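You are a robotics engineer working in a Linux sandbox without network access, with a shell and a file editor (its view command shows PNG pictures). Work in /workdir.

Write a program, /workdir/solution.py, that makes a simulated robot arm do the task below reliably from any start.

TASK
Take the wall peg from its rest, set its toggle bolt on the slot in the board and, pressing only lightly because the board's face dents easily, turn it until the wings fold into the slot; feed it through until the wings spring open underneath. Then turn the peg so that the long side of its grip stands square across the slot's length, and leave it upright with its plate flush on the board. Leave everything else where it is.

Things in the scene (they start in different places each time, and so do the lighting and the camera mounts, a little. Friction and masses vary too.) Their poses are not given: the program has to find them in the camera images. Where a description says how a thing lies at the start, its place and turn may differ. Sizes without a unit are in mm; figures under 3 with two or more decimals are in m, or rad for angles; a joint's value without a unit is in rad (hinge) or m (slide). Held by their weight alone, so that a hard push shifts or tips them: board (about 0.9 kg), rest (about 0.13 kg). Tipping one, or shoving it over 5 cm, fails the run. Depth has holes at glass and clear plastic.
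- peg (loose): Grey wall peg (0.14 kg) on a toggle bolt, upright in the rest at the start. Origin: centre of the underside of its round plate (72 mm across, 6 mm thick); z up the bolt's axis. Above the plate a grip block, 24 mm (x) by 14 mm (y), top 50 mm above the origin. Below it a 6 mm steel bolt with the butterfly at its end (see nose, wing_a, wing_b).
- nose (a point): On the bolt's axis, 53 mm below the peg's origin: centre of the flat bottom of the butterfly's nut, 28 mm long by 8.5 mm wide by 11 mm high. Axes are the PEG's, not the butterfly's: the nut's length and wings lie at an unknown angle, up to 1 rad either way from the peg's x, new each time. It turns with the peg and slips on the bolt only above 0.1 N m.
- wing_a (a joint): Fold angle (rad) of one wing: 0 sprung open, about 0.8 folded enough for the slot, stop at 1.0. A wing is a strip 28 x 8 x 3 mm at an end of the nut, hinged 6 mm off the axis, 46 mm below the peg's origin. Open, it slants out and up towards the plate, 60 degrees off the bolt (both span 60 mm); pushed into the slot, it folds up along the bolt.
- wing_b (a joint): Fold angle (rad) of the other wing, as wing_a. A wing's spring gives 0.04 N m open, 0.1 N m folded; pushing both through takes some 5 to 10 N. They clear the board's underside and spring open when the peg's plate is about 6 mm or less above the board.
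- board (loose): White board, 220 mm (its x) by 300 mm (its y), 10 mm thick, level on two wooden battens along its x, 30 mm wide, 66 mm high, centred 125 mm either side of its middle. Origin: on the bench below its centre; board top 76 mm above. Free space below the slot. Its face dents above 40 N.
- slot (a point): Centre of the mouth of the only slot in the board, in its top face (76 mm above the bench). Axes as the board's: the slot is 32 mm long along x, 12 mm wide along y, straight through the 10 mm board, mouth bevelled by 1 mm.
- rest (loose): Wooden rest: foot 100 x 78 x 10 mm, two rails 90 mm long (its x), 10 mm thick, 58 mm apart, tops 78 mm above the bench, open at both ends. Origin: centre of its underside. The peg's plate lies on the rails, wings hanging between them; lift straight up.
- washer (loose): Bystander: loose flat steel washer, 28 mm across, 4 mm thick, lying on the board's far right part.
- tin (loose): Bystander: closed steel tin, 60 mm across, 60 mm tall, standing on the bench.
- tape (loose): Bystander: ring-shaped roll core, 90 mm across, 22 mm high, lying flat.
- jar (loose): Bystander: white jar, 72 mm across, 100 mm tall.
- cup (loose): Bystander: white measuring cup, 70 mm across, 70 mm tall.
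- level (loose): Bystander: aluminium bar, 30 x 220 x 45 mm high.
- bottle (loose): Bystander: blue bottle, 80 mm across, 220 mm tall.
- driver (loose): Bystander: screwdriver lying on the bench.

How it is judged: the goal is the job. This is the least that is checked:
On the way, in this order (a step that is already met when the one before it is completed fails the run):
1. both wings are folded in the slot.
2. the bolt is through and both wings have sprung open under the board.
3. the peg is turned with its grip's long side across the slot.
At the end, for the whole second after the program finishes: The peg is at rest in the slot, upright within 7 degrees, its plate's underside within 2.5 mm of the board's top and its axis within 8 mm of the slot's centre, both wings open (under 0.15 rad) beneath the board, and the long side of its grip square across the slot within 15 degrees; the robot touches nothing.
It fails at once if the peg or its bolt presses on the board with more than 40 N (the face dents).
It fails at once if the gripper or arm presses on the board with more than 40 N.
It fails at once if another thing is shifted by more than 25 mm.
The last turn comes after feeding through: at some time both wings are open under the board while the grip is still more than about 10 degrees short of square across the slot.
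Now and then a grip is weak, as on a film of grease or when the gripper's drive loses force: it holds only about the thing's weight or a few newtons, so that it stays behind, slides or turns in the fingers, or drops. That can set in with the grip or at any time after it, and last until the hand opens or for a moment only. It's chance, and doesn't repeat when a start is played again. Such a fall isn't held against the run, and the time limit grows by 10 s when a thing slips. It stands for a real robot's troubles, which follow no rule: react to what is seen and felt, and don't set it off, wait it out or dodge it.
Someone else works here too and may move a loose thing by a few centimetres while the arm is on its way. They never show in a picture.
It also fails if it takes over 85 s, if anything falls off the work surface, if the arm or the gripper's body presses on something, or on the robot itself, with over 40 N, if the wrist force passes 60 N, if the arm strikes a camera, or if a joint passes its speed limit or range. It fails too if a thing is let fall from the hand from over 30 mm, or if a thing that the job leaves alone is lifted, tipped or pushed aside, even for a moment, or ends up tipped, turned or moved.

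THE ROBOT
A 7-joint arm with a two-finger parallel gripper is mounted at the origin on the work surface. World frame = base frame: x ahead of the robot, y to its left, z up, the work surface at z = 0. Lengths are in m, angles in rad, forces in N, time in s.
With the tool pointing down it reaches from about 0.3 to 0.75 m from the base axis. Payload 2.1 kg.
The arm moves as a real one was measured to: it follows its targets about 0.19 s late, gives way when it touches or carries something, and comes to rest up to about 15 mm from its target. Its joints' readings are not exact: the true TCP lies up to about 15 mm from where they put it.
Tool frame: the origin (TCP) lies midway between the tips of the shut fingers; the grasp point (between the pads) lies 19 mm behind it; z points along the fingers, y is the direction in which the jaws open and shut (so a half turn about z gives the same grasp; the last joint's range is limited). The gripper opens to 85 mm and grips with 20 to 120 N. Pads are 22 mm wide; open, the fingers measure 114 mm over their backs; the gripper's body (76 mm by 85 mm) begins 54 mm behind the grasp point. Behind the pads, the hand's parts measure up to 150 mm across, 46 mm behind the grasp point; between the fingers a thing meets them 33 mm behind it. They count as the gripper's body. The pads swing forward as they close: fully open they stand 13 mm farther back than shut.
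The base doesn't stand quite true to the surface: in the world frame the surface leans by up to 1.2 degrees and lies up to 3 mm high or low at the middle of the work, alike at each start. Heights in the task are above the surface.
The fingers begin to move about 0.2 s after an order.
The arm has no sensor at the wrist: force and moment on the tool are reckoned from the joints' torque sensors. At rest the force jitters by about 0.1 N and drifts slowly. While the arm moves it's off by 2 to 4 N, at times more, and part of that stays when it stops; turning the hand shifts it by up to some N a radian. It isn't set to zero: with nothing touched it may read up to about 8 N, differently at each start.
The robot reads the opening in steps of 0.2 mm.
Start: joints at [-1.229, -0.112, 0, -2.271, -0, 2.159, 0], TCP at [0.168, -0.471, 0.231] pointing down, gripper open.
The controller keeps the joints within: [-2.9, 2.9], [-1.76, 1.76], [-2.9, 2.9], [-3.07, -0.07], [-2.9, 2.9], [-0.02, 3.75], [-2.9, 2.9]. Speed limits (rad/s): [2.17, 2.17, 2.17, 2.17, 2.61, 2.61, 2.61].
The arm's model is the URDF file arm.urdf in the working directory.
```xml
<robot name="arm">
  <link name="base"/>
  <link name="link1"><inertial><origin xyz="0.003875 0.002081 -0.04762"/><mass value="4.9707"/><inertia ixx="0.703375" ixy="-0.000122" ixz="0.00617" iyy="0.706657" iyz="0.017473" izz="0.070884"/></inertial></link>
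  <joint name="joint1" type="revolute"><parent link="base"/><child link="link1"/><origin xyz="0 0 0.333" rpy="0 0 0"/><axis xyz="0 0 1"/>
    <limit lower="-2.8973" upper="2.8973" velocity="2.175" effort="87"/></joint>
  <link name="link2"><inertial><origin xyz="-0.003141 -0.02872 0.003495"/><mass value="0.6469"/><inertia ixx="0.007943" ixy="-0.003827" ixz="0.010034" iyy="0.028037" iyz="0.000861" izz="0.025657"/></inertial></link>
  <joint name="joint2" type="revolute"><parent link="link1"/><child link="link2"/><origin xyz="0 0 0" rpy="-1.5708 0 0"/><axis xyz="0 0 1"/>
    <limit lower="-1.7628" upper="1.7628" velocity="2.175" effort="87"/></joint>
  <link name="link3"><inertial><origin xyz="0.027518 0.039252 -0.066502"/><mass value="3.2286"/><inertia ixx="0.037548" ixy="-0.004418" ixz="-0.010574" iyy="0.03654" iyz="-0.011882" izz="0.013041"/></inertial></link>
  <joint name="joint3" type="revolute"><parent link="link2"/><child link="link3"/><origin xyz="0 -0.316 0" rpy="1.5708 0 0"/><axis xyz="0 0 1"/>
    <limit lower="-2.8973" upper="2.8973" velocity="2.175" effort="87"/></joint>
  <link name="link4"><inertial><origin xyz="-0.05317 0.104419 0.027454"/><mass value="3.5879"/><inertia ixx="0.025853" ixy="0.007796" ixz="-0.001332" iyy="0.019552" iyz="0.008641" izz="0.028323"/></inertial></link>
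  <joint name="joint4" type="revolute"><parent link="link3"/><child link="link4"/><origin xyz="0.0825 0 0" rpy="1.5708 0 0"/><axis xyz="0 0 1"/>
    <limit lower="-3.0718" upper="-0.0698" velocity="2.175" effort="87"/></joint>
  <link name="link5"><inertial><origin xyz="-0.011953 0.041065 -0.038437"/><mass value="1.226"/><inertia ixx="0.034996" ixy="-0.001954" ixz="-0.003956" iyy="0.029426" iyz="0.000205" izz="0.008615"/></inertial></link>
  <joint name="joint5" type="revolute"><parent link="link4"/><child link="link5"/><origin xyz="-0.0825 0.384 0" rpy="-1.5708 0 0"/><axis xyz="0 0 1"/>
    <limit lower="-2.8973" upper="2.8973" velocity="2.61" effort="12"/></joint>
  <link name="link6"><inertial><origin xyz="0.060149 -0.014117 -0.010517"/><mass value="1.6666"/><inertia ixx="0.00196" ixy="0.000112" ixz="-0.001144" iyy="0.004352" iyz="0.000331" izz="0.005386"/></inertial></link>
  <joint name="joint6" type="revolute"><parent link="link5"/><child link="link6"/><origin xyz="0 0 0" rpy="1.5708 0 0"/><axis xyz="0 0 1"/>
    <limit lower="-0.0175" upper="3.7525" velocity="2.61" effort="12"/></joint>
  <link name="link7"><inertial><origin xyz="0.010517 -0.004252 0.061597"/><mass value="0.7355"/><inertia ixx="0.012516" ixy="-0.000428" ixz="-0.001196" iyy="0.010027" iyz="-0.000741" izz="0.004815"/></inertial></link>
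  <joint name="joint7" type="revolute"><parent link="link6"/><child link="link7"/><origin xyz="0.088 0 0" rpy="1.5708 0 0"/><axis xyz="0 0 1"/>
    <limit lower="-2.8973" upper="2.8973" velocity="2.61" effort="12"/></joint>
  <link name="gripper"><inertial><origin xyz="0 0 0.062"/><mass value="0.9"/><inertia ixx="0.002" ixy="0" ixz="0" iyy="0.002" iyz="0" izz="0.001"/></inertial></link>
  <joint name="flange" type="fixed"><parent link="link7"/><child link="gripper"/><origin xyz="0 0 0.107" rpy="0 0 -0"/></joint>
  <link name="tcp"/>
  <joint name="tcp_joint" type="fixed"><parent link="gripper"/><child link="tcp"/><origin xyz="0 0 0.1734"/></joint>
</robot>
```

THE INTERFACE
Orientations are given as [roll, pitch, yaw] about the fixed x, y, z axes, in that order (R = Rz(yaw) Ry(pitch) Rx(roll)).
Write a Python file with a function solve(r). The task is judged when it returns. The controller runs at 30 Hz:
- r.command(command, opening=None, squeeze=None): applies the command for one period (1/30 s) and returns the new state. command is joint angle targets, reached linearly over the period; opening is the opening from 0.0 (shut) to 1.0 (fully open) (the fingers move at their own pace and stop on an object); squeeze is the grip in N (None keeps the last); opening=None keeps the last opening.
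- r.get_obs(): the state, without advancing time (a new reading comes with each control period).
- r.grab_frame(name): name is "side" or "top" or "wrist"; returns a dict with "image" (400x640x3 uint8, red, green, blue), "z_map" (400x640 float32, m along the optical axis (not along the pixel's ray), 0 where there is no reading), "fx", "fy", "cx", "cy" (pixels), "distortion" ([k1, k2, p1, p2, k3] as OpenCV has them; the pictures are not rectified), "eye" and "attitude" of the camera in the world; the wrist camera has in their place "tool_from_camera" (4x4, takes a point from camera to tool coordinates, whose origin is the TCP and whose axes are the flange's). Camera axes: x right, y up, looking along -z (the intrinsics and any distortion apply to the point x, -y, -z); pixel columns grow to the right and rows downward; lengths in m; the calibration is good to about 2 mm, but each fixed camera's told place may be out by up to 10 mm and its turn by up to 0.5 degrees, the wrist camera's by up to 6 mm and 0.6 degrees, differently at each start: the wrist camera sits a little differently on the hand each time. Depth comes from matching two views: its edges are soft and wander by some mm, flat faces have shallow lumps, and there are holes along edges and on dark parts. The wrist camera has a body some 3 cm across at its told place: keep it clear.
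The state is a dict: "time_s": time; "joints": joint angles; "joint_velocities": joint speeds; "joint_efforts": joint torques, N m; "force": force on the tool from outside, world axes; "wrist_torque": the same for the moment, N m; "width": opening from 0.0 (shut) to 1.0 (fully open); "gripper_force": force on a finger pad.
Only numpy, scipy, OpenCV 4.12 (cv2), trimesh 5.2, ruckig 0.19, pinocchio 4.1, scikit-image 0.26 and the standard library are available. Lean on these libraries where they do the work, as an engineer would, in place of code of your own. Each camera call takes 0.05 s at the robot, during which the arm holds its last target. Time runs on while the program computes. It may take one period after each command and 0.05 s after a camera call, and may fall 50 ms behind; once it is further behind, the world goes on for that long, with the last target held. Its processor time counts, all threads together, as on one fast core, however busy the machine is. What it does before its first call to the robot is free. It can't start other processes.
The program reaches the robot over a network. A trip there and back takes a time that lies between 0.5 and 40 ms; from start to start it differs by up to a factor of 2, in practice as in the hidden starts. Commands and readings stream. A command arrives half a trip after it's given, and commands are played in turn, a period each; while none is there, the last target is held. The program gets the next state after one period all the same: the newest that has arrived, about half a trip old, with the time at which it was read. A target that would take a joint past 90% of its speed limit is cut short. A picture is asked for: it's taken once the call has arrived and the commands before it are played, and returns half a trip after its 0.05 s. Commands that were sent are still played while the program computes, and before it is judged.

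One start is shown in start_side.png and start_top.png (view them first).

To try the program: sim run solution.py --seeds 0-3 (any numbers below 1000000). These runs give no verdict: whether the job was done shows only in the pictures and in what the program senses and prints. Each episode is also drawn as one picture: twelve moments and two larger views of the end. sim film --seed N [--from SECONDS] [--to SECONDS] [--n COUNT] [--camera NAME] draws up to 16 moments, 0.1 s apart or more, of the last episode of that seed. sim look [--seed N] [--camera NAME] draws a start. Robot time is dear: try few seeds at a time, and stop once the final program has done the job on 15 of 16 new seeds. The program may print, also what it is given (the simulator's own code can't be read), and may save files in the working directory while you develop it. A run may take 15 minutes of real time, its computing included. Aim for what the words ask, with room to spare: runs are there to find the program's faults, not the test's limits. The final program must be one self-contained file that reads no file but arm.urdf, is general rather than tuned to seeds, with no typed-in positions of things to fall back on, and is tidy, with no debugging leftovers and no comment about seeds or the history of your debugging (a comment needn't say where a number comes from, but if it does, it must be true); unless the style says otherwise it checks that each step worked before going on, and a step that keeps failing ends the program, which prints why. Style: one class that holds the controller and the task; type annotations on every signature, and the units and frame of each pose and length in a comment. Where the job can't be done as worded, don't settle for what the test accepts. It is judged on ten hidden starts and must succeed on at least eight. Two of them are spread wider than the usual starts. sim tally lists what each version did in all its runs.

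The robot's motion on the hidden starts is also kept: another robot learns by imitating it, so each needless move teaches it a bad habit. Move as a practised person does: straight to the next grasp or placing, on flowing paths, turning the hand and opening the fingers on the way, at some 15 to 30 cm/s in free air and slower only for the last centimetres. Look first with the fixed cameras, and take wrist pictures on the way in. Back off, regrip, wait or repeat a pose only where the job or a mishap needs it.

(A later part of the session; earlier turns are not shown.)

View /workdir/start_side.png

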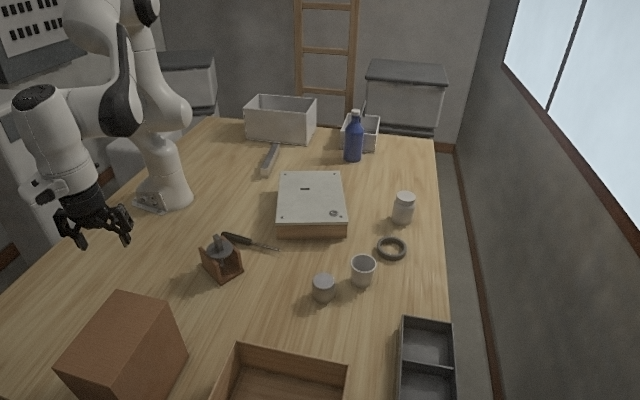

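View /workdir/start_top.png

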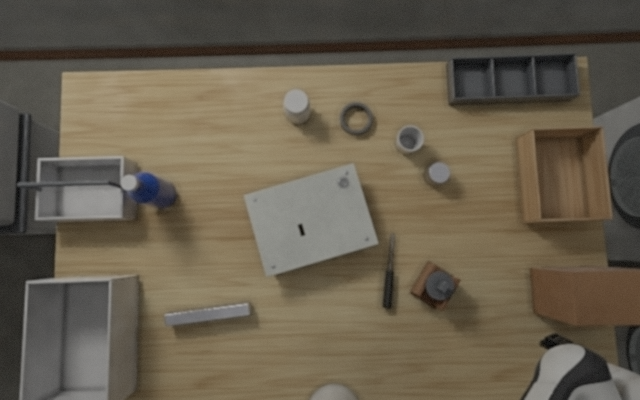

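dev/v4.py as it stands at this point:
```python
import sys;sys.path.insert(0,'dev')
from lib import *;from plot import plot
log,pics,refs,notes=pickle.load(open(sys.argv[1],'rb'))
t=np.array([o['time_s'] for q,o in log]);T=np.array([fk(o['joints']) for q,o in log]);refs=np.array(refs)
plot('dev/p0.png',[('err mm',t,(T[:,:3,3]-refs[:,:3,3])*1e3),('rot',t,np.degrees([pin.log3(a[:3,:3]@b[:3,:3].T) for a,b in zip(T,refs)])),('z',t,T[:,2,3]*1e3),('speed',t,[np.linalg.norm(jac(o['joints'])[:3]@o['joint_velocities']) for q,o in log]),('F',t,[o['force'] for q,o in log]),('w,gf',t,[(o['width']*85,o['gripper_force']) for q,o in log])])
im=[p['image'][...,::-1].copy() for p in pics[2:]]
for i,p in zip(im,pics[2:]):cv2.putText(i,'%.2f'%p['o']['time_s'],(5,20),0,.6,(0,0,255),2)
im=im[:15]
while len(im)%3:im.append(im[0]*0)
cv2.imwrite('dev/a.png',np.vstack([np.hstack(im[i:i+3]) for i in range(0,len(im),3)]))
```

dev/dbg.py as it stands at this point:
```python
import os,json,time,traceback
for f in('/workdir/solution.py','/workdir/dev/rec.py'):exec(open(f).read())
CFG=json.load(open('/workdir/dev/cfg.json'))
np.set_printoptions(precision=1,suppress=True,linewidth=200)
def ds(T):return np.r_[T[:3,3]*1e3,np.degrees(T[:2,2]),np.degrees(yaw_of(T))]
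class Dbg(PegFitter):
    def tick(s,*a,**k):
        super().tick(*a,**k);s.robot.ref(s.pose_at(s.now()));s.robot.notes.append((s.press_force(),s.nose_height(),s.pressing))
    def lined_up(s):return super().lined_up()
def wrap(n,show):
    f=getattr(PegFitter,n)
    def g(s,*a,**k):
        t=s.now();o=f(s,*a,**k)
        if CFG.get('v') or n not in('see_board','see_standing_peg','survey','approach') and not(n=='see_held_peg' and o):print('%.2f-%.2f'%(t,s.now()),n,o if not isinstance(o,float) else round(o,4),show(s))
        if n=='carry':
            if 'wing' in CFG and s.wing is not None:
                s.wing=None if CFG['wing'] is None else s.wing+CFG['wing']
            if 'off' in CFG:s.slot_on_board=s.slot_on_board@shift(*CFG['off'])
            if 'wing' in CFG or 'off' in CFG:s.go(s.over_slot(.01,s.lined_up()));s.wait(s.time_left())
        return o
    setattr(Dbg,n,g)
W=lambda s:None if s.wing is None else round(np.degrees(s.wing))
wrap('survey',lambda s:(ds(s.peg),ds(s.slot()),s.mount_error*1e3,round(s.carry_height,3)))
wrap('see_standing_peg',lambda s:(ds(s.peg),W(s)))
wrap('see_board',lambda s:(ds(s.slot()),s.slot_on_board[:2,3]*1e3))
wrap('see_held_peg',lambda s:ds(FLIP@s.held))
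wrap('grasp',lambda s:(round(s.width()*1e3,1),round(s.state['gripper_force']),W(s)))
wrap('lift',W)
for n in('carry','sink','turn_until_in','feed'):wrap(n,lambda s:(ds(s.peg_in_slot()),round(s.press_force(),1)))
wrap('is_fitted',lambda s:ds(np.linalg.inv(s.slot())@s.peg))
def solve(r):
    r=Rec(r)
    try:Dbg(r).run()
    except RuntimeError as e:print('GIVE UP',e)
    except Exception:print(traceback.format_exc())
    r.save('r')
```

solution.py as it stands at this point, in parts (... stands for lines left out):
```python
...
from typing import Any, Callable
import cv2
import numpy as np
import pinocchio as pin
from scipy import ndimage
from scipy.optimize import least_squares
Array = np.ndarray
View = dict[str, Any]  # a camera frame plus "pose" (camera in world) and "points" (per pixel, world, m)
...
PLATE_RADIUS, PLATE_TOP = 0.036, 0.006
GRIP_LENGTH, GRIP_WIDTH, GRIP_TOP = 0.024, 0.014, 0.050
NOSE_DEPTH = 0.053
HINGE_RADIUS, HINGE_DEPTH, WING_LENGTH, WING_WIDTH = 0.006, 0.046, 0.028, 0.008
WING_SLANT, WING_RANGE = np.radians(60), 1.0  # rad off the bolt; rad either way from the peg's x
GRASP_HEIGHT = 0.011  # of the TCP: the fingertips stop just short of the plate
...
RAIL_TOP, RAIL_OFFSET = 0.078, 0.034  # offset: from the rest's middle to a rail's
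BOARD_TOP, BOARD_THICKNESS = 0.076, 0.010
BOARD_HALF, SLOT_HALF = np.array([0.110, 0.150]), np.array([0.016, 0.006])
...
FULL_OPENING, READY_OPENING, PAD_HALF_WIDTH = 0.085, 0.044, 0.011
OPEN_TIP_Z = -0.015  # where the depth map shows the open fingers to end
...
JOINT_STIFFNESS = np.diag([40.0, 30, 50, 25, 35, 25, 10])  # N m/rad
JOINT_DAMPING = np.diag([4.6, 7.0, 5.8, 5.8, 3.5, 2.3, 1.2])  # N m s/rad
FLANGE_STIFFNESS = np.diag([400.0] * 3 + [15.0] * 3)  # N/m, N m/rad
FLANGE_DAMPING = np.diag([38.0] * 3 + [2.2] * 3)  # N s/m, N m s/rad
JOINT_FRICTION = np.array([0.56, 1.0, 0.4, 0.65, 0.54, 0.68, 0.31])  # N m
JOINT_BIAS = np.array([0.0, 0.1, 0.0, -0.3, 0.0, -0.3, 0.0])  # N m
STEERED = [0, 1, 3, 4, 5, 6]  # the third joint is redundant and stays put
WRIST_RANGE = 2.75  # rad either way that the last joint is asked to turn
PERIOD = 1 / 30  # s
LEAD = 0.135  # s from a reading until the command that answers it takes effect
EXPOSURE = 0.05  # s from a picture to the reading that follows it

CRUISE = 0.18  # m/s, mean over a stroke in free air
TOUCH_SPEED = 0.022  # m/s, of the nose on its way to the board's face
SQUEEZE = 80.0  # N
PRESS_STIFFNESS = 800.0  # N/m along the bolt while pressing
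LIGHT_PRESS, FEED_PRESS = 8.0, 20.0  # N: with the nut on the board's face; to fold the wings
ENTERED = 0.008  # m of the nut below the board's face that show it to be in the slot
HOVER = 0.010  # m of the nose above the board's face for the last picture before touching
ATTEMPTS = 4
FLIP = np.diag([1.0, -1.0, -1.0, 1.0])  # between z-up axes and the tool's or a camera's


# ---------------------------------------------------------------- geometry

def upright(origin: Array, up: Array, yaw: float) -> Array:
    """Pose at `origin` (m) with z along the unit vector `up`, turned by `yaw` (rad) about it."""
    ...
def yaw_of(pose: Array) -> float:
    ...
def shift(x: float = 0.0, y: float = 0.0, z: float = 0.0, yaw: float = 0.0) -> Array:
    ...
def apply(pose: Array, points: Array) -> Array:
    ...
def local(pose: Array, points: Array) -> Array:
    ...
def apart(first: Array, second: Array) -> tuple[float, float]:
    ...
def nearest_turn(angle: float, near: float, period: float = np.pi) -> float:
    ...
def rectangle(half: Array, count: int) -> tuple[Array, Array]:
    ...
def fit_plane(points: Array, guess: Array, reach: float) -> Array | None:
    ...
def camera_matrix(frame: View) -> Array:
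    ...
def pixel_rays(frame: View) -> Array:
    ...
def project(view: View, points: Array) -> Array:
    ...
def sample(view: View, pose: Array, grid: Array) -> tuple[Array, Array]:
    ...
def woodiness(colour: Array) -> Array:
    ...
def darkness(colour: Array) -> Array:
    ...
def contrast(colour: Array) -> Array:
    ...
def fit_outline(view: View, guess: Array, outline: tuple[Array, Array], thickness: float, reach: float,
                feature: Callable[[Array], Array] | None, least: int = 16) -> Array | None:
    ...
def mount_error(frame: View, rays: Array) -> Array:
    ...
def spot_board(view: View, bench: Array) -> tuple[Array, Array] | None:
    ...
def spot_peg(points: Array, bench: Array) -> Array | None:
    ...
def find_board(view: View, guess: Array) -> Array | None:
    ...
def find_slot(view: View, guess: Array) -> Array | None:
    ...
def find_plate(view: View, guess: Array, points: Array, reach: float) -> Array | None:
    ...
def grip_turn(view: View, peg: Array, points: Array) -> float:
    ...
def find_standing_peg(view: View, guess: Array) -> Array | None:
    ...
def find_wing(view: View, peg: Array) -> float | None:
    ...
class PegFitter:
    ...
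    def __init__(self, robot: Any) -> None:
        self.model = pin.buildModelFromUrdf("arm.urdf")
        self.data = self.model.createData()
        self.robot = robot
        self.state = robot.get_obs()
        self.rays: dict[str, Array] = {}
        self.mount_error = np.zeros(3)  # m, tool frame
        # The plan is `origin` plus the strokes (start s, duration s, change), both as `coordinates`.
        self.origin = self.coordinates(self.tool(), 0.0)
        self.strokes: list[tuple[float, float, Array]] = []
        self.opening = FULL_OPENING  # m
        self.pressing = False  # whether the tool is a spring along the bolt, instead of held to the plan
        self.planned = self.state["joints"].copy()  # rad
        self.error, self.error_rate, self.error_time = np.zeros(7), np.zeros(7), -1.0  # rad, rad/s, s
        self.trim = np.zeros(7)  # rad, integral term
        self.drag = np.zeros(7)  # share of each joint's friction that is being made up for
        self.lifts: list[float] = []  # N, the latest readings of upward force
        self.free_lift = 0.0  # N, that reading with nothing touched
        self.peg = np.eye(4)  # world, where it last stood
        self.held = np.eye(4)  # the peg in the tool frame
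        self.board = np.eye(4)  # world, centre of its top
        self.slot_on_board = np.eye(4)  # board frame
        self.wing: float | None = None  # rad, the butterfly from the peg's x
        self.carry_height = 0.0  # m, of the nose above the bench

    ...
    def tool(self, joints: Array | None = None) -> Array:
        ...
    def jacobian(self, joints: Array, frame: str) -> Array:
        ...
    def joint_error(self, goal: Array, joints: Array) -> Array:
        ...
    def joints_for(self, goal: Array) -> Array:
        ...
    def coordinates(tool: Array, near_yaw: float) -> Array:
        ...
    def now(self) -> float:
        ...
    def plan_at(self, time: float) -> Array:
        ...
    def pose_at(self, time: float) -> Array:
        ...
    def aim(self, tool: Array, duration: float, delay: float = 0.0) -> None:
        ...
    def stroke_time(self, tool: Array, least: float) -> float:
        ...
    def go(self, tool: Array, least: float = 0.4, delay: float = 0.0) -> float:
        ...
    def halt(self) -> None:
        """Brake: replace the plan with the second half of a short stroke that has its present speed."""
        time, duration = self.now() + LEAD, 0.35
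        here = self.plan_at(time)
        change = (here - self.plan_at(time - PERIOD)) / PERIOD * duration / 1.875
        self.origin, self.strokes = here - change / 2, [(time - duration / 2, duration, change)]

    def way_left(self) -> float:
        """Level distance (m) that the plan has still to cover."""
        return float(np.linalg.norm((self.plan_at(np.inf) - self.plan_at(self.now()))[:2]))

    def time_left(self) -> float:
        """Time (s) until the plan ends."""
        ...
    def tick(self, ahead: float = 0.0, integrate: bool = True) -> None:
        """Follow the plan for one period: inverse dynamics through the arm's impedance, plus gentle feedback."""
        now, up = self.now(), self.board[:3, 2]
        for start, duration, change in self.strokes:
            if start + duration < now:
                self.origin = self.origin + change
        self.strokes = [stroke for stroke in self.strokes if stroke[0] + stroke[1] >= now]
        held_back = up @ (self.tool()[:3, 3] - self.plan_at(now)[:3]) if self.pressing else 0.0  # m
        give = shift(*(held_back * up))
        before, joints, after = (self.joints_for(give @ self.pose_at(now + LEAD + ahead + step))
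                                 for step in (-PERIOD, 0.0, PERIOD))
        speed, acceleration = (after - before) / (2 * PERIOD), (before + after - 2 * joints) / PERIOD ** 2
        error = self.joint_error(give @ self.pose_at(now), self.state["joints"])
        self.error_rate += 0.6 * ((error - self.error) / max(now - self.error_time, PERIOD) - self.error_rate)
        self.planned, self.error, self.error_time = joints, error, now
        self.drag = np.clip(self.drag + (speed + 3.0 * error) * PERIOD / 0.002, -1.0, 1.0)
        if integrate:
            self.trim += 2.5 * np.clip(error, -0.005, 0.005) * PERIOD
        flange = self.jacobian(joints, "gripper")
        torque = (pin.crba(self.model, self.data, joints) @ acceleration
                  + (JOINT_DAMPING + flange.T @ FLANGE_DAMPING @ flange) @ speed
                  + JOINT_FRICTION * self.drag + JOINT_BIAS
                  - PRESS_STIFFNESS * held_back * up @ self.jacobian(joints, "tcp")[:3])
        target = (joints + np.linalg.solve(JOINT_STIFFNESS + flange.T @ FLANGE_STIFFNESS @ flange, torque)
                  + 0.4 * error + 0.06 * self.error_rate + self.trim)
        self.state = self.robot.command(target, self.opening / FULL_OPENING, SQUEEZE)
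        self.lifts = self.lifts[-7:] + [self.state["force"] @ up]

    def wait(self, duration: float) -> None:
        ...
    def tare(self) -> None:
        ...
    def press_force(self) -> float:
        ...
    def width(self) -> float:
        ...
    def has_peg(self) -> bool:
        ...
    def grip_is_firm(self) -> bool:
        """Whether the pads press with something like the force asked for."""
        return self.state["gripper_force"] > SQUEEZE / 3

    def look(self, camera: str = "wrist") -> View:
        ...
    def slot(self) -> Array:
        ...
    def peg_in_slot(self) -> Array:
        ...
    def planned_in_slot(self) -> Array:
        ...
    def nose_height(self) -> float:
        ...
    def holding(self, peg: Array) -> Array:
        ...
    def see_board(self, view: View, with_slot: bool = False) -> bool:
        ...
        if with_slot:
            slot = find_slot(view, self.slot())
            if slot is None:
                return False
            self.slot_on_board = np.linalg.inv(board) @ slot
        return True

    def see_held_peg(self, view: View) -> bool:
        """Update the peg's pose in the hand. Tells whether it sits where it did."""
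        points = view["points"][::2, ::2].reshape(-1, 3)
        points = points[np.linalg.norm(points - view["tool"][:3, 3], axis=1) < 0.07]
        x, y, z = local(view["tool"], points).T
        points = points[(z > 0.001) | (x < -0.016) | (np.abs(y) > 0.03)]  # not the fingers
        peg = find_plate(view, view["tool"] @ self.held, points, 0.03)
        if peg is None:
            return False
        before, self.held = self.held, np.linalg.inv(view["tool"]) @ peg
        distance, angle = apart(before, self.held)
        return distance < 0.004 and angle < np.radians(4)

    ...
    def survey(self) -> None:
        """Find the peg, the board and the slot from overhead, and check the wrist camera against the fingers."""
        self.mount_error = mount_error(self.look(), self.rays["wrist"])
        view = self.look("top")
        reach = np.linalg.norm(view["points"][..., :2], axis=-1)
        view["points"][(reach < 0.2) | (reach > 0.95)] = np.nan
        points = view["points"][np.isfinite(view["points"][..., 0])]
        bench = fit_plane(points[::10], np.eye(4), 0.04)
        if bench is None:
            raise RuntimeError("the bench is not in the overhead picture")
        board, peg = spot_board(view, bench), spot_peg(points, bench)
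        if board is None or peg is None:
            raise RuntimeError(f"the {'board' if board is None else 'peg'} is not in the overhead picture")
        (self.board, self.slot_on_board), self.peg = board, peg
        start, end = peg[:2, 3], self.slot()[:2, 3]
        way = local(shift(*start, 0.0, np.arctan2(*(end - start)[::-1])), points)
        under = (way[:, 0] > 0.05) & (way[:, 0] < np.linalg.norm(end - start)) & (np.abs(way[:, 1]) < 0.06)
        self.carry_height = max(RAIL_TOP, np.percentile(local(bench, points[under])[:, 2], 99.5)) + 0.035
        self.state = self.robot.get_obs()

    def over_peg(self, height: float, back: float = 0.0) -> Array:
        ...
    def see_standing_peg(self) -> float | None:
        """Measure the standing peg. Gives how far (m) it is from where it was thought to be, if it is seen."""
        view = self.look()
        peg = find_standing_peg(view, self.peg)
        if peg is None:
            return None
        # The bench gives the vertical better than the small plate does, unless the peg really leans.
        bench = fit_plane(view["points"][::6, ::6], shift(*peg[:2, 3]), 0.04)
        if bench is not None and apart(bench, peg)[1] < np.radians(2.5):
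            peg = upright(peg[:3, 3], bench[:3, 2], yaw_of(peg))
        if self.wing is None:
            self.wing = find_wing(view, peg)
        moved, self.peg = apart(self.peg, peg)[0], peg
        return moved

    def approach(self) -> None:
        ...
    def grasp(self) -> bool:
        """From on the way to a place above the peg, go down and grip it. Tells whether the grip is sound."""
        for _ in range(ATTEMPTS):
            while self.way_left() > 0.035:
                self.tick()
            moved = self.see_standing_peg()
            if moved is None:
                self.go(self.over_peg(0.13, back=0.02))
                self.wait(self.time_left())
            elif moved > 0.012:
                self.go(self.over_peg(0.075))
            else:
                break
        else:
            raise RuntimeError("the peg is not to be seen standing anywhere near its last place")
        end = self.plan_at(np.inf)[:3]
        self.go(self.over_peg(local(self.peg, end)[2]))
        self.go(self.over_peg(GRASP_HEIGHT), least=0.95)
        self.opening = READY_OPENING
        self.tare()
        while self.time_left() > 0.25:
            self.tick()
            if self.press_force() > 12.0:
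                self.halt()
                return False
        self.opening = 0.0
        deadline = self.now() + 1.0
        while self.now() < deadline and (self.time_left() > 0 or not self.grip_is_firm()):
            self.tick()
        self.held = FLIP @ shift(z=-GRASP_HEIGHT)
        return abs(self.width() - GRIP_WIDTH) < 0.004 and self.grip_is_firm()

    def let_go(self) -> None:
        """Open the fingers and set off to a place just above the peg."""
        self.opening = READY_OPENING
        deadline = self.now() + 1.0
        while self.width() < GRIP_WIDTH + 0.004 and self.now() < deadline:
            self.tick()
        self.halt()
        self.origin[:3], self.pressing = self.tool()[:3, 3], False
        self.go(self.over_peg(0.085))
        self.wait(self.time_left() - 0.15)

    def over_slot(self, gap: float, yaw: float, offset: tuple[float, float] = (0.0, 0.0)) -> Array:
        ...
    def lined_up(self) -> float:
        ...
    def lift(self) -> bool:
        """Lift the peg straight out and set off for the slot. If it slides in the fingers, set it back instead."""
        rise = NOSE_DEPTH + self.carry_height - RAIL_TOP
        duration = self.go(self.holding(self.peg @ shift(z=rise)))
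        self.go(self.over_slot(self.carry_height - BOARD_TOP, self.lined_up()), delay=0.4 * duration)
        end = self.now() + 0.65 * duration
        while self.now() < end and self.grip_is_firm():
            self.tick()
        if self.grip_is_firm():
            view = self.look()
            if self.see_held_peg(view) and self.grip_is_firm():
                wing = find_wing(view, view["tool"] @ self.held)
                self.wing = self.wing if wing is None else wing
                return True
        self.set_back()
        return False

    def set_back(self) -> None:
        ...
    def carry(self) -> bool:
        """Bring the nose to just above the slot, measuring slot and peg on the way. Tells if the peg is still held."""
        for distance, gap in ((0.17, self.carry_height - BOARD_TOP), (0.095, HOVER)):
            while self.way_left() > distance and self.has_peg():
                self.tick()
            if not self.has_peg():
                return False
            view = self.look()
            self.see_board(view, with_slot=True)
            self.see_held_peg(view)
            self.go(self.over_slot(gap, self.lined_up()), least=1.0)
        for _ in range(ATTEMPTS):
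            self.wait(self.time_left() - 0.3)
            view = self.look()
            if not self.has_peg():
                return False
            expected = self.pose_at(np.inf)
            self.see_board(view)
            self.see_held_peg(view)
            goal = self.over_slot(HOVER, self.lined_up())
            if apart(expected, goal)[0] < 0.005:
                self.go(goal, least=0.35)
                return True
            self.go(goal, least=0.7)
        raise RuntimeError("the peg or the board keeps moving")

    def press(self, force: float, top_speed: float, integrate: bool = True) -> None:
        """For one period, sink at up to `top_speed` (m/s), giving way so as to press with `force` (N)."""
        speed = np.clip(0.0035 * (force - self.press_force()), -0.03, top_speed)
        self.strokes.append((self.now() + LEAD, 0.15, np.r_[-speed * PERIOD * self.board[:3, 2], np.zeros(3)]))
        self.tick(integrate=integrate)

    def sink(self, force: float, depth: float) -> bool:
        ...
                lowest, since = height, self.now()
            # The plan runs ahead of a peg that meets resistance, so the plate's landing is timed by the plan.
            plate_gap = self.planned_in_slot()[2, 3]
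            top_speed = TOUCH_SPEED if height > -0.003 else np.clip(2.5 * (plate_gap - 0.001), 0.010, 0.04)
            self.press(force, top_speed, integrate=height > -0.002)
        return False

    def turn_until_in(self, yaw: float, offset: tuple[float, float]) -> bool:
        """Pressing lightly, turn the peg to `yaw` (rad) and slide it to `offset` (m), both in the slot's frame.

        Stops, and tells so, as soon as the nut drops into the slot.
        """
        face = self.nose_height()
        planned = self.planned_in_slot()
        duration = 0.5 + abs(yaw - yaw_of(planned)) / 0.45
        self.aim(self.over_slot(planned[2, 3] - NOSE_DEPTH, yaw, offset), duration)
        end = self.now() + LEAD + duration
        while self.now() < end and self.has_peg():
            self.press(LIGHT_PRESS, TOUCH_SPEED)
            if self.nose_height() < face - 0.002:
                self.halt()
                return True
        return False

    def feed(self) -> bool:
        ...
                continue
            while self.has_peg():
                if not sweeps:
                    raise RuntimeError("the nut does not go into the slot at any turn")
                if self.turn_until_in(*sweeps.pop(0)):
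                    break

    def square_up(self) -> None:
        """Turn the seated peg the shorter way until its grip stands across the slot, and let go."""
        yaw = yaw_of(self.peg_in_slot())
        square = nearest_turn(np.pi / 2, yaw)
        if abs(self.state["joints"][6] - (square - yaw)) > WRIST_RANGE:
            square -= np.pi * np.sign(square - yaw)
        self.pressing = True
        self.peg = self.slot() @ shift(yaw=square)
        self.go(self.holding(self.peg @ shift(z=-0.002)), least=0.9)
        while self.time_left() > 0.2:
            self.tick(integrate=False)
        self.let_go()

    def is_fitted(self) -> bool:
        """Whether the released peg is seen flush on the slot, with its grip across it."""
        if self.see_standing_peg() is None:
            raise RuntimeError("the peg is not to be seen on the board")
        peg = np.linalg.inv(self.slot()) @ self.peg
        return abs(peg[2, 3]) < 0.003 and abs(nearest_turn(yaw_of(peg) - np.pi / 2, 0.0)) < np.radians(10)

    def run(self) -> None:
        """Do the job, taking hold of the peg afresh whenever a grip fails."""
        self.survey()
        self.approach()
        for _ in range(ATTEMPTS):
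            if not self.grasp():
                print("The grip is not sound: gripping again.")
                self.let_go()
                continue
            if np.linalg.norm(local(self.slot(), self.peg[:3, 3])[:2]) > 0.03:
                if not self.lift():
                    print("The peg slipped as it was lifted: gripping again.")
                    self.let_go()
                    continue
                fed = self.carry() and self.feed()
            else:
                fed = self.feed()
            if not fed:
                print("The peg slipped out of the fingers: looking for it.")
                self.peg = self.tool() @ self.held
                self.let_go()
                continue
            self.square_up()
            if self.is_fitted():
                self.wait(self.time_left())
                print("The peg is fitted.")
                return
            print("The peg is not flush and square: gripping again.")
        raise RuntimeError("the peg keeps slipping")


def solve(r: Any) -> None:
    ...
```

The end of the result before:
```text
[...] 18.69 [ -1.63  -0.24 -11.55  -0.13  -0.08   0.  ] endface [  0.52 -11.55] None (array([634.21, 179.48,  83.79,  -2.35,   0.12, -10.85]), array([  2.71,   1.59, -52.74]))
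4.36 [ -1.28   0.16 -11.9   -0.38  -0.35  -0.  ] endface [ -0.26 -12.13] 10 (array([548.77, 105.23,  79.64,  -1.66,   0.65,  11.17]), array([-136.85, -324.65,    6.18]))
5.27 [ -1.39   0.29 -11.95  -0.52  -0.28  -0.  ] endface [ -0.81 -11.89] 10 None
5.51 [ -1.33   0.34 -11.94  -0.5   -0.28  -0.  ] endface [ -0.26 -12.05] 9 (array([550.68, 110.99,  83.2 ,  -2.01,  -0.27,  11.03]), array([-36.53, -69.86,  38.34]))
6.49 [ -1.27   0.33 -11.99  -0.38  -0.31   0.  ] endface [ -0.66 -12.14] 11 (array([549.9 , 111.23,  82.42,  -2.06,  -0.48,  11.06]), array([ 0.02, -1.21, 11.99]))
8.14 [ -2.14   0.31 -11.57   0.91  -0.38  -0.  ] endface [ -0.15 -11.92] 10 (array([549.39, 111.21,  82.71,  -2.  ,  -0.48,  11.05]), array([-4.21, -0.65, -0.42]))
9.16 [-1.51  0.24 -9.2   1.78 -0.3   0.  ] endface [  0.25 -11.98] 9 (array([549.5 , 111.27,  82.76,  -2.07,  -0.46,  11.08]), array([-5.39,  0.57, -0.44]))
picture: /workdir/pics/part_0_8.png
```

```bash
cd /workdir; python dev/v4.py dev/r_42200.pkl
```

View /workdir/dev/p0.png

View /workdir/pics/part_0_8.png

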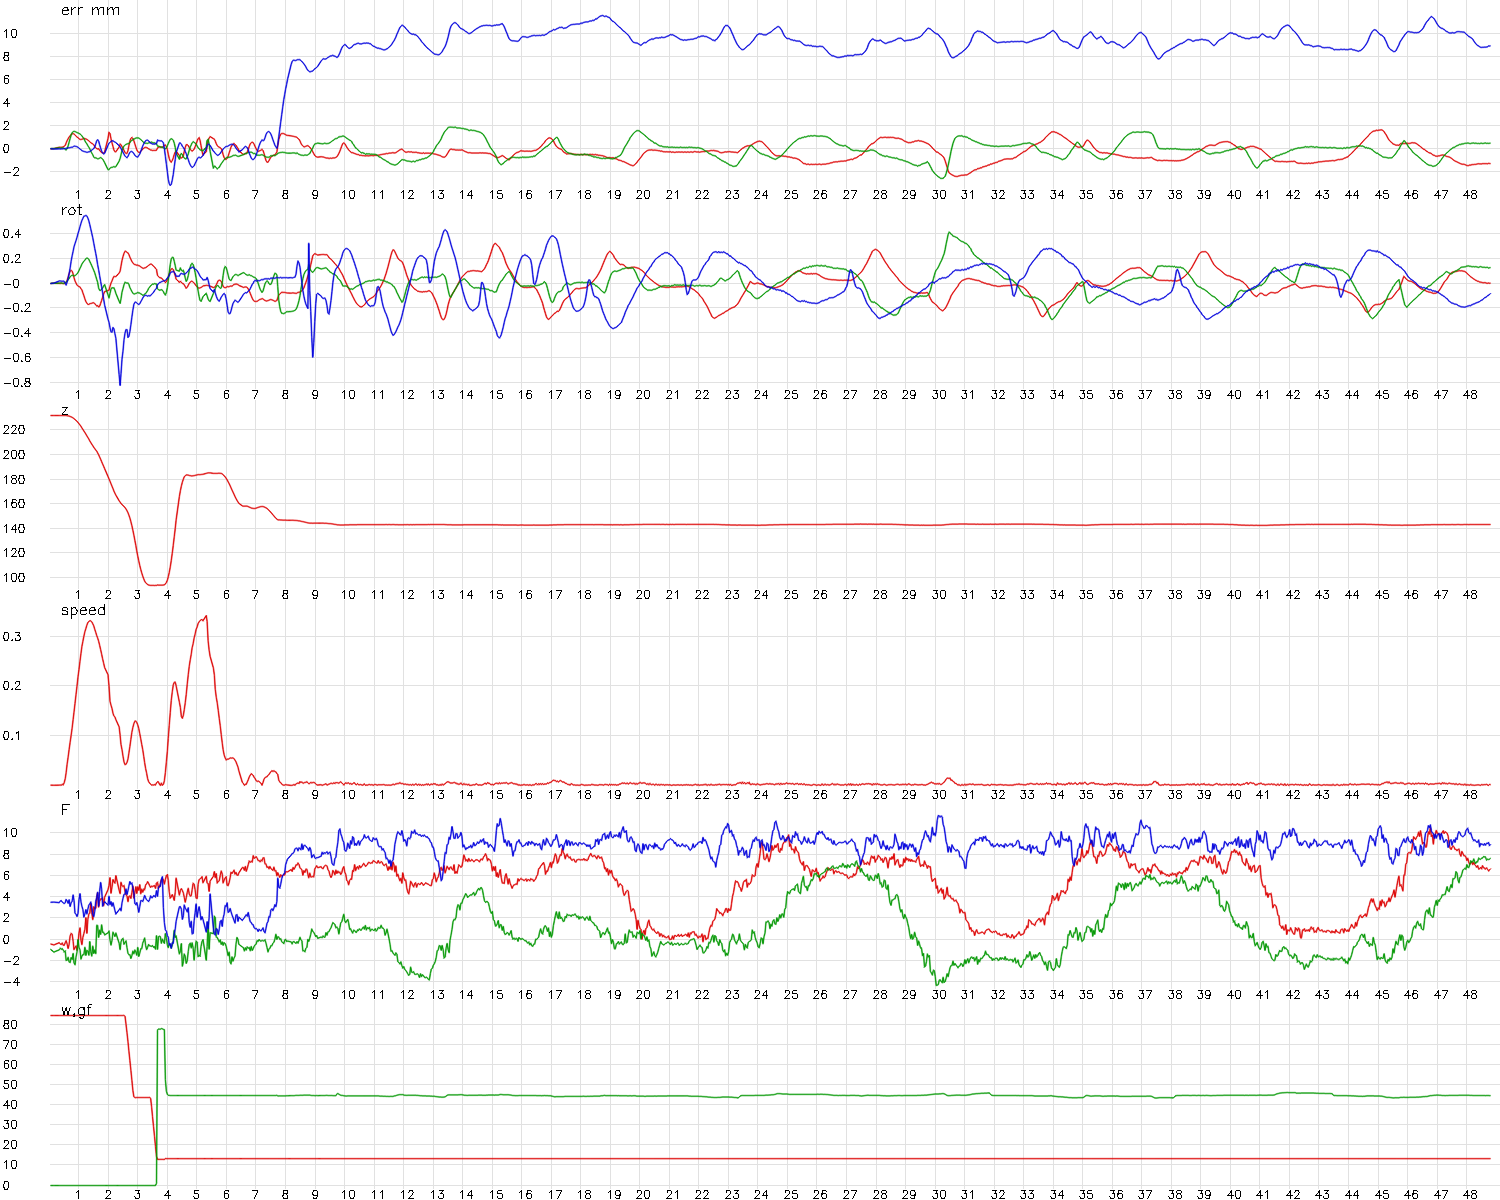

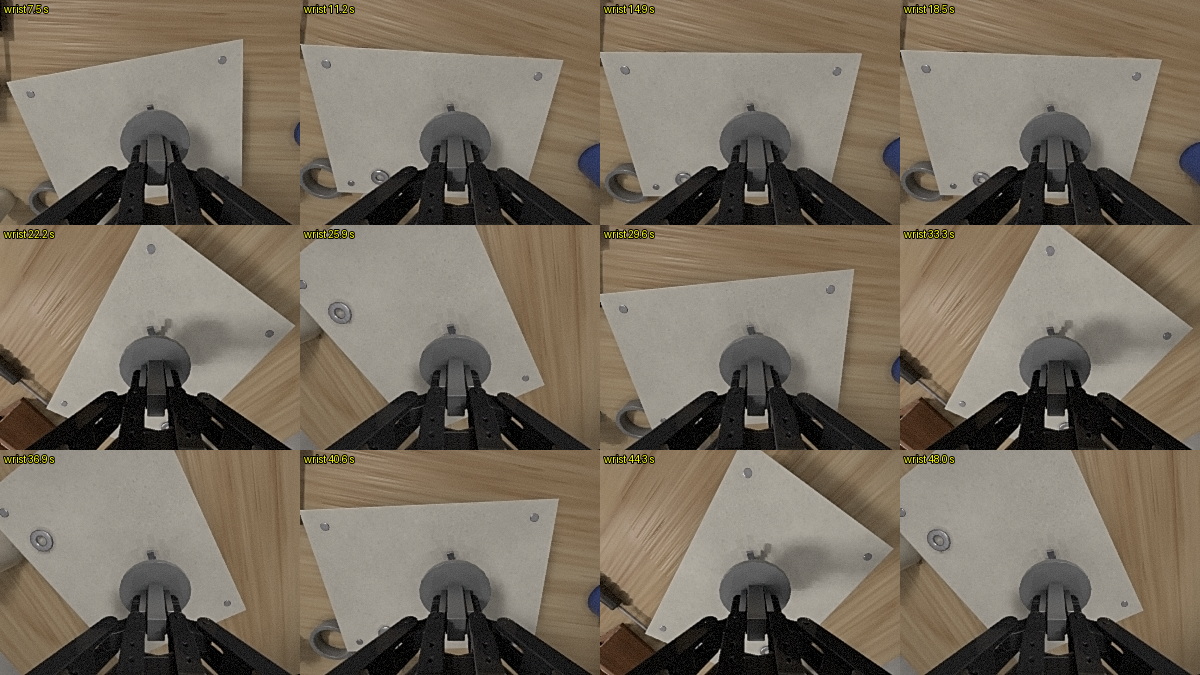

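```bash
cd /workdir; python - <<'E'
s=open('solution.py').read()
def rep(a,b):
    global s
    assert s.count(a)==1,a
    s=s.replace(a,b)
rep('''"""Whether the pads press with something like the force asked for."""
        return self.state["gripper_force"] > SQUEEZE / 3''','''"""Whether the pads press with nearly the force asked for."""
        return self.state["gripper_force"] > 0.8 * SQUEEZE''')
rep("self.wait(self.time_left() - 0.3)","self.wait(self.time_left() - 0.42)")
rep("LIGHT_PRESS, FEED_PRESS = 8.0","LIGHT_PRESS, FEED_PRESS = 7.0")
rep("now, up = self.now(), self.board[:3, 2]","now, up = self.now(), self.up")
rep("-speed * PERIOD * self.board[:3, 2]","-speed * PERIOD * self.up")
rep("        self.peg = np.eye(4)","        self.up = np.array([0.0, 0.0, 1.0])  # world, the bench's normal as seen from overhead\n        self.peg = np.eye(4)")
rep("(self.board, self.slot_on_board), self.peg = board, peg","(self.board, self.slot_on_board), self.peg, self.up = board, peg, bench[:3, 2]")
rep('''        self.halt()
        self.origin[:3], self.pressing = self.tool()[:3, 3], False
''','''        self.stop_pressing()
''')
rep('''    def way_left''','''    def stop_pressing(self) -> None:
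        """Hold the tool to the plan again, from where it has been held back to."""
        if self.pressing:
            self.origin, self.strokes, self.pressing = self.plan_at(self.now() + LEAD), [], False
            self.origin[:3] = self.tool()[:3, 3]

    def way_left''')
rep('''        before, self.held = self.held, np.linalg.inv(view["tool"]) @ peg
''','''        before, self.held = self.held, np.linalg.inv(view["tool"]) @ peg
        self.held = self.held @ shift(yaw=-yaw_of(FLIP @ self.held))  # the pads set the grip's turn
''')
rep('''                wing = find_wing(view, view["tool"] @ self.held)
                self.wing = self.wing if wing is None else wing
''','''                self.see_wing(view, view["tool"] @ self.held)
''')
rep('''        if self.wing is None:
            self.wing = find_wing(view, peg)
''','''        if self.wing is None:
            self.see_wing(view, peg)
''')
rep('''    def see_held_peg''','''    def see_wing(self, view: View, peg: Array) -> None:
        """Update the butterfly's angle on the peg at `peg` (pose, world), if a wing shows."""
        wing = find_wing(view, peg)
        if wing is not None:
            self.wing = wing

    def see_held_peg''')
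a=s.index("    def turn_until_in");b=s.index("    def square_up")
s=s[:a]+'''    def turn_until_in(self, yaws: tuple[float, ...], offset: tuple[float, float]) -> bool:
        """Pressing lightly at `offset` (m), turn the peg to each of `yaws` (rad), both in the slot's frame.

        Stops as soon as the nut drops, and tells whether it went into the slot.
        """
        face = self.nose_height()
        for yaw in yaws:
            planned = self.planned_in_slot()
            duration = 0.5 + abs(yaw - yaw_of(planned)) / 0.5
            self.aim(self.over_slot(planned[2, 3] - NOSE_DEPTH, yaw, offset), duration)
            end = self.now() + LEAD + duration
            while self.now() < end and self.has_peg():
                self.press(LIGHT_PRESS, TOUCH_SPEED)
                if self.nose_height() < face - 0.002:
                    self.halt()
                    return self.sink(LIGHT_PRESS, ENTERED)
        return False

    def set_again(self, offset: tuple[float, float]) -> None:
        """Lift the nose just off the board and line it up anew, at `offset` (m, slot frame)."""
        self.stop_pressing()
        self.go(shift(*(0.005 - self.nose_height()) * self.up) @ self.pose_at(np.inf))
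        self.go(self.over_slot(0.005, self.lined_up(), offset), least=0.5, delay=0.25)
        self.wait(self.time_left())
        self.tare()

    def feed(self) -> bool:
        """Set the nut on the slot, turn until it goes in, and push it through. Tells if the peg is still held."""
        self.tare()
        for attempt, (offset, whole_range) in enumerate(SEARCH):
            if attempt and self.nose_height() > -ENTERED:
                self.set_again(offset)
            middle, span = (0.0, WING_RANGE + 0.1) if whole_range or self.wing is None else (-self.wing, 0.25)
            self.pressing = True
            if self.sink(LIGHT_PRESS, ENTERED) or self.turn_until_in((middle - span, middle + span), offset):
                self.sink(FEED_PRESS, NOSE_DEPTH - 0.0005)
            view = self.look()
            if not self.has_peg():
                return False
            self.see_board(view)
            self.see_held_peg(view)
            if self.nose_height() < 0.0015 - NOSE_DEPTH:
                return True  # the plate is down, which is past where the wings spring open
            if self.nose_height() > -ENTERED:
                self.see_wing(view, view["tool"] @ self.held)
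            else:  # stopped part of the way, or slid up in the fingers: straighten it and push on
                peg = self.peg_in_slot()
                self.go(self.over_slot(self.nose_height() - 0.005, yaw_of(peg)))
        raise RuntimeError("the bolt does not go through the slot")

'''+s[b:]
rep("ATTEMPTS = 4\n",'''# Where to set the nose (m, slot frame) try after try, and whether to turn through every angle a wing may have.
SEARCH = [(offset, whole_range)
          for offset in ((0.0, 0.0), (0.0, 0.0), (0.0, 0.003), (0.0, -0.003), (0.003, 0.0), (-0.003, 0.0))
          for whole_range in (False,)]
ATTEMPTS = 4
'''.replace('''SEARCH = [(offset, whole_range)
          for offset in ((0.0, 0.0), (0.0, 0.0), (0.0, 0.003), (0.0, -0.003), (0.003, 0.0), (-0.003, 0.0))
          for whole_range in (False,)]''','''ASIDE = [(0.0, 0.003), (0.0, -0.003), (0.003, 0.0), (-0.003, 0.0)]
SEARCH = ([((0.0, 0.0), False), ((0.0, 0.0), True)]
          + [(offset, whole_range) for whole_range in (False, True) for offset in ASIDE])'''))
rep('''            else:
                fed = self.feed()
''','''            else:
                self.see_held_peg(self.look())
                fed = self.feed()
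''')
rep("return abs(peg[2, 3]) < 0.003 and abs(","return abs(peg[2, 3]) < 0.0025 and np.linalg.norm(peg[:2, 3]) < 0.007 and abs(")
open('solution.py','w').write(s)
d=open('dev/dbg.py').read()
d=d.replace("    r.save('r')","    g=[(o['time_s'],o['gripper_force']) for q,o in r.log if .1<o['width']<.19];w=[x for a,x in zip(g,g[1:]) if a[1]>64>x[1]];print('weak',[(round(t,2),round(f)) for t,f in w],'maxF',max(n[0] for n in r.notes if n[2]) if any(n[2] for n in r.notes) else 0);r.save('r')")
open('dev/dbg.py','w').write(d)
E
echo '{"off":[-0.004,0]}' > dev/cfg.json; sim run dev/dbg.py --seeds 8; echo '{}' > dev/cfg.json; sim run dev/dbg.py --seeds 9-16
```

```text
seed 8: ran (37.88 s, 0.16 s of it while the program computed)
  peaks (forces smoothed over 0.04 s; joint_speed as a share of its limit): {'wrist_N': 7.65, 'joint_speed': 0.72}
  printed:
    2.13-3.77 grasp True (13.0, 78, 11)
    3.77-4.48 lift True 10
    4.48-6.48 carry True (array([  0.7,  -0.8,  68.1,   0. ,   0.1, -10.3]), -0.8)
    7.05-8.02 sink False (array([  0.5,  -0.4,  53.3,  -0.1,   0.1, -10.1]), 5.9)
    8.02-10.85 turn_until_in False (array([-0.2,  1. , 53.4,  0.1, -0.3,  3.8]), 5.9)
    11.87-12.67 sink False (array([  0.4,  -0.6,  52.8,   0. ,   0.1, -10.5]), 6.7)
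    12.67-20.20 turn_until_in False (array([ 0.1, -0.1, 53. ,  0. , -0. , 62.9]), 6.3)
    22.02-22.78 sink False (array([  0.7,   2.6,  52.7,   0. ,   0.1, -10.6]), 5.3)
    22.78-25.62 turn_until_in False (array([-0.1,  3.9, 52.9, -0.1, -0.2,  3.4]), 6.8)
    26.62-27.36 sink False (array([  0.1,  -3.1,  53. ,  -0.1,   0.1, -10.9]), 4.7)
    27.36-30.19 turn_until_in False (array([-0.2, -2. , 52.7,  0.1, -0.2,  3. ]), 7.6)
    31.20-32.03 sink True (array([  3.2,   0.6,  44.7,   0. ,   0. , -10.7]), 0.9)
    32.03-33.83 sink True (array([  1.4,   0.3,   0.3,   0.1,   0. , -10.7]), 2.6)
    7.05-33.94 feed True (array([  5.3,   0.3,   0.5,   0.1,  -0.1, -11. ]), 3.1)
    36.38-36.48 is_fitted True [  1.8  -1.5   0.9  -0.2   0.4 -89. ]
    The peg is fitted.
    weak [(35.51, 35)] maxF 9.817423733732664
    saved /workdir/dev/r_42200.pkl
seed 8 drawn, picture: /workdir/pics/film_19_8.png
1 run
seed 9: ran (17.15 s, 0.17 s of it while the program computed)
  peaks (forces smoothed over 0.04 s; joint_speed as a share of its limit): {'wrist_N': 6.86, 'joint_speed': 0.72}
  printed:
    2.36-3.97 grasp True (13.0, 78, 22)
    3.97-5.07 lift False 22
    The peg slipped as it was lifted: gripping again.
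    6.17-7.61 grasp True (13.0, 78, 22)
    7.61-8.32 lift True 23
    8.32-10.51 carry True (array([ -0.3,   1. ,  66.9,   0.5,   0.2, -22.9]), -1.9)
    10.51-11.54 sink True (array([ -0.3,  -0.6,  44.8,   0. ,   0.1, -23.2]), 0.9)
    11.54-13.34 sink True (array([ -1.3,  -0.8,   0.4,   0. ,   0.1, -23.3]), 1.9)
    10.51-13.45 feed True (array([  1.2,  -1.1,   0.1,  -0.3,   0.1, -23.6]), 2.1)
    15.65-15.76 is_fitted True [  2.3  -1.1   0.3  -0.4  -0.  -92. ]
    The peg is fitted.
    weak [(4.2, 57), (14.78, 35)] maxF 8.451745735252615
    saved /workdir/dev/r_46929.pkl
seed 10: ran (13.26 s, 0.07 s of it while the program computed)
  peaks (forces smoothed over 0.04 s; joint_speed as a share of its limit): {'wrist_N': 6.86, 'joint_speed': 0.73}
  printed:
    2.61-4.29 grasp True (13.0, 78, 27)
    4.29-5.01 lift True 28
    5.01-6.72 carry True (array([ -1.4,  -0.7,  66.1,   0.1,   0.1, -27.3]), -0.2)
    6.72-7.76 sink True (array([ -0.2,  -0.3,  44.5,  -0. ,   0.1, -27.5]), -0.2)
    7.76-9.53 sink True (array([ -2. ,   0.2,   0.3,   0. ,   0.1, -27.5]), -1.7)
    6.72-9.64 feed True (array([  0.4,  -0.5,   0.3,  -0.1,  -0. , -27.6]), -1.5)
    11.78-11.89 is_fitted True [  1.9  -0.9   0.5   0.1  -0.2 -92. ]
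    The peg is fitted.
    weak [] maxF 8.716065112602875
    saved /workdir/dev/r_75045.pkl
seed 11: ran (23.31 s, 0.17 s of it while the program computed)
  peaks (forces smoothed over 0.04 s; joint_speed as a share of its limit): {'wrist_N': 9.47, 'joint_speed': 0.72}
  printed:
    1.88-3.67 grasp True (13.0, 78, 3)
    3.67-4.38 lift True 2
    4.38-6.33 carry True (array([-0.4,  0.7, 68.2,  0.1,  0.5, -2. ]), -0.6)
    6.33-7.30 sink False (array([ 1.2, -0.4, 52.6, -0.3,  0.1, -2. ]), 4.3)
    7.30-10.13 turn_until_in False (array([-0.6,  0.1, 52.6,  0.2, -0.1, 12. ]), 6.7)
    11.15-11.92 sink False (array([ 1.3,  0.5, 52.7, -0.2, -0.1, -1.2]), 5.2)
    17.32-17.45 sink True (array([-5.1, -0.5, 44.1,  0.9,  0.1,  7.3]), -0.7)
    11.92-17.45 turn_until_in True (array([-5.1, -0.5, 44.1,  0.9,  0.1,  7.3]), -0.7)
    17.45-19.25 sink True (array([-2.3,  0. ,  0.2, -0.1, -0.3, 11.6]), -0.2)
    6.33-19.37 feed True (array([-0.8,  1.3,  0.1, -0.1, -0.3, 11.5]), 0.5)
    21.80-21.91 is_fitted True [ 0.5 -0.2  0.8  0.6  0.5 92. ]
    The peg is fitted.
    weak [] maxF 10.239961495759283
    saved /workdir/dev/r_55548.pkl
seed 12: ran (13.86 s, 0.17 s of it while the program computed)
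  peaks (forces smoothed over 0.04 s; joint_speed as a share of its limit): {'wrist_N': 6.94, 'joint_speed': 0.59}
  printed:
    2.77-4.45 grasp True (13.0, 78, 51)
    4.45-5.17 lift True 51
    5.17-7.47 carry True (array([  0.2,   0.3,  67.2,   0. ,   0.3, -50.6]), 0.5)
    7.47-8.50 sink True (array([ -0.1,  -0.4,  44.6,  -0.1,   0.1, -50.4]), -0.8)
    8.50-10.30 sink True (array([ -1.1,  -0.8,   0.2,  -0. ,   0.1, -50.5]), -1.3)
    7.47-10.42 feed True (array([  0.7,  -0.1,   0.1,  -0.1,   0.1, -50.7]), -1.2)
    12.38-12.50 is_fitted True [  1.7  -1.1   1.    0.1  -0.1 -89. ]
    The peg is fitted.
    weak [(11.52, 35)] maxF 9.040726705046712
    saved /workdir/dev/r_99379.pkl
seed 13: ran (15.37 s, 0.17 s of it while the program computed)
  peaks (forces smoothed over 0.04 s; joint_speed as a share of its limit): {'wrist_N': 6.86, 'joint_speed': 0.69}
  printed:
    3.27-4.83 grasp True (13.0, 78, None)
    4.83-5.53 lift True None
    5.53-7.70 carry True (array([-0.8, -0.1, 67.2,  0.1,  0.2, 57.1]), -1.5)
    7.70-8.67 sink False (array([ 0.2,  0.1, 52.6, -0.1,  0.1, 57.3]), 4.3)
    9.90-10.00 sink True (array([-2. , -1. , 43.7,  0.3,  0. , 44. ]), 0.8)
    8.67-10.00 turn_until_in True (array([-2. , -1. , 43.7,  0.3,  0. , 44. ]), 0.8)
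    10.00-11.80 sink True (array([-2.3, -0.3,  0.3,  0.2, -0.1, 40.6]), -1.2)
    7.70-11.91 feed True (array([-0.8, -1.2,  0.2, -0.1, -0.2, 40.4]), 1.5)
    13.88-13.98 is_fitted True [ 0.9 -1.4  0.7 -0.1  0.4 90. ]
    The peg is fitted.
    weak [(13.01, 35)] maxF 8.010538713204323
    saved /workdir/dev/r_56979.pkl
seed 14: ran (13.92 s, 0.07 s of it while the program computed)
  peaks (forces smoothed over 0.04 s; joint_speed as a share of its limit): {'wrist_N': 6.89, 'joint_speed': 0.73}
  printed:
    1.51-3.19 grasp True (13.0, 78, 15)
    3.19-3.91 lift True 16
    3.91-7.16 carry True (array([ -0.9,   0. ,  67.4,   0. ,  -0. , -16.5]), -2.0)
    7.16-8.19 sink True (array([ -0.6,   0.6,  44.7,   0. ,  -0. , -16.5]), 0.7)
    8.19-9.99 sink True (array([ -2. ,   1.1,   0.3,   0. ,  -0. , -16.5]), 0.9)
    7.16-10.11 feed True (array([ -0.1,   0.3,   0.2,   0.2,  -0.3, -16.6]), 1.3)
    12.44-12.56 is_fitted True [  0.7  -0.1   0.6   0.   -0.2 -91. ]
    The peg is fitted.
    weak [] maxF 10.197181365401615
    saved /workdir/dev/r_25756.pkl
seed 15: ran (58.99 s, 0.21 s of it while the program computed)
  peaks (forces smoothed over 0.04 s; joint_speed as a share of its limit): {'wrist_N': 7.5, 'joint_speed': 0.76}
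  printed:
    2.08-3.69 grasp True (13.0, 78, -32)
    3.69-4.41 lift True -32
    4.41-7.47 carry True (array([ 0.4,  1.1, 68.3,  0.2, -0. , 31.9]), -1.0)
    7.47-8.44 sink False (array([-0.6,  0.1, 52.6, -0. , -0.1, 32. ]), 4.7)
    8.44-11.28 turn_until_in False (array([ 1.3, -0.5, 52.3, -0. , -0.1, 46.2]), 7.4)
    12.29-13.12 sink False (array([-0.4, -0.4, 52.8, -0.1,  0.1, 32.1]), 5.6)
    13.12-22.16 turn_until_in False (array([ 0.4, -0.2, 52.8,  0. ,  0. , 62.9]), 6.9)
    23.21-23.98 sink False (array([ 0.4,  3.1, 52.8, -0.1,  0.1, 32.1]), 4.3)
    23.98-26.81 turn_until_in False (array([ 0.1,  2.7, 52.7,  0.1, -0.1, 46.2]), 7.2)
    27.82-28.62 sink False (array([-0.7, -3.3, 52.8,  0. , -0. , 32.1]), 4.7)
    28.62-31.46 turn_until_in False (array([ 1.2, -2.3, 52.7, -0.1, -0.2, 46.2]), 7.9)
    32.48-33.24 sink False (array([ 4.1, -0.1, 52.8, -0.2,  0. , 32.1]), 5.6)
    33.24-36.08 turn_until_in False (array([ 3.1, -0.7, 52.7,  0.1, -0. , 46.2]), 6.8)
    37.09-37.89 sink False (array([-4.5,  0.5, 53. ,  0. , -0.1, 32.2]), 5.6)
    37.89-40.73 turn_until_in False (array([-1.9,  0.3, 52.8, -0.1, -0.1, 46.2]), 6.6)
    41.74-42.51 sink False (array([ 0.2,  3.6, 52.8, -0. , -0. , 32.1]), 5.6)
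    42.51-51.54 turn_until_in False (array([ 0.5,  2.9, 52.7, -0. , -0. , 62.9]), 7.1)
    52.59-53.42 sink True (array([-0.3, -4.6, 45. , -0. ,  0.2, 32.1]), 1.0)
    53.42-55.33 sink True (array([-2. , -4.6,  0.2,  0. ,  0.1, 32.1]), 1.6)
    7.47-55.44 feed True (array([-0.7, -3.7,  0. , -0.1, -0.3, 32.1]), 1.9)
    57.51-57.62 is_fitted True [ 2.3 -1.9  0.7  0.4 -0.4 89. ]
    The peg is fitted.
    weak [] maxF 8.974212620053171
    saved /workdir/dev/r_15860.pkl
seed 16: ran (18.37 s, 0.15 s of it while the program computed)
  peaks (forces smoothed over 0.04 s; joint_speed as a share of its limit): {'wrist_N': 7.34, 'joint_speed': 0.71}
  printed:
    2.95-4.60 grasp True (13.0, 78, -40)
    4.60-5.32 lift True -40
    5.32-7.23 carry True (array([-0.7, -1.2, 66.2, -0. ,  0.2, 40.1]), -2.0)
    7.23-8.17 sink False (array([ 1.1, -0.4, 52.9, -0.2,  0.1, 40.1]), 4.5)
    8.17-11.00 turn_until_in False (array([-0.4, -0. , 52.7,  0.2, -0. , 54.1]), 7.6)
    12.01-12.94 sink True (array([ 0.1,  0.8, 44.2,  0.1, -0. , 40.1]), 2.1)
    12.94-14.81 sink True (array([-1.5, -0.4,  0.3,  0.2, -0. , 40. ]), 1.4)
    7.23-14.93 feed True (array([-0.2,  0.3,  0.3,  0.3,  0. , 39.8]), 2.9)
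    16.89-17.01 is_fitted True [ 1.9 -0.9  0.8  0.2  0.1 90. ]
    The peg is fitted.
    weak [] maxF 10.838344227656618
    saved /workdir/dev/r_73613.pkl
seed 9 drawn, picture: /workdir/pics/film_27_9.png
seed 10 drawn, picture: /workdir/pics/film_27_10.png
seed 11 drawn, picture: /workdir/pics/film_27_11.png
seed 12 drawn, picture: /workdir/pics/film_27_12.png
seed 13 drawn, picture: /workdir/pics/film_27_13.png
seed 14 drawn, picture: /workdir/pics/film_27_14.png
seed 15 drawn, picture: /workdir/pics/film_27_15.png
seed 16 drawn, picture: /workdir/pics/film_27_16.png
8 run
```

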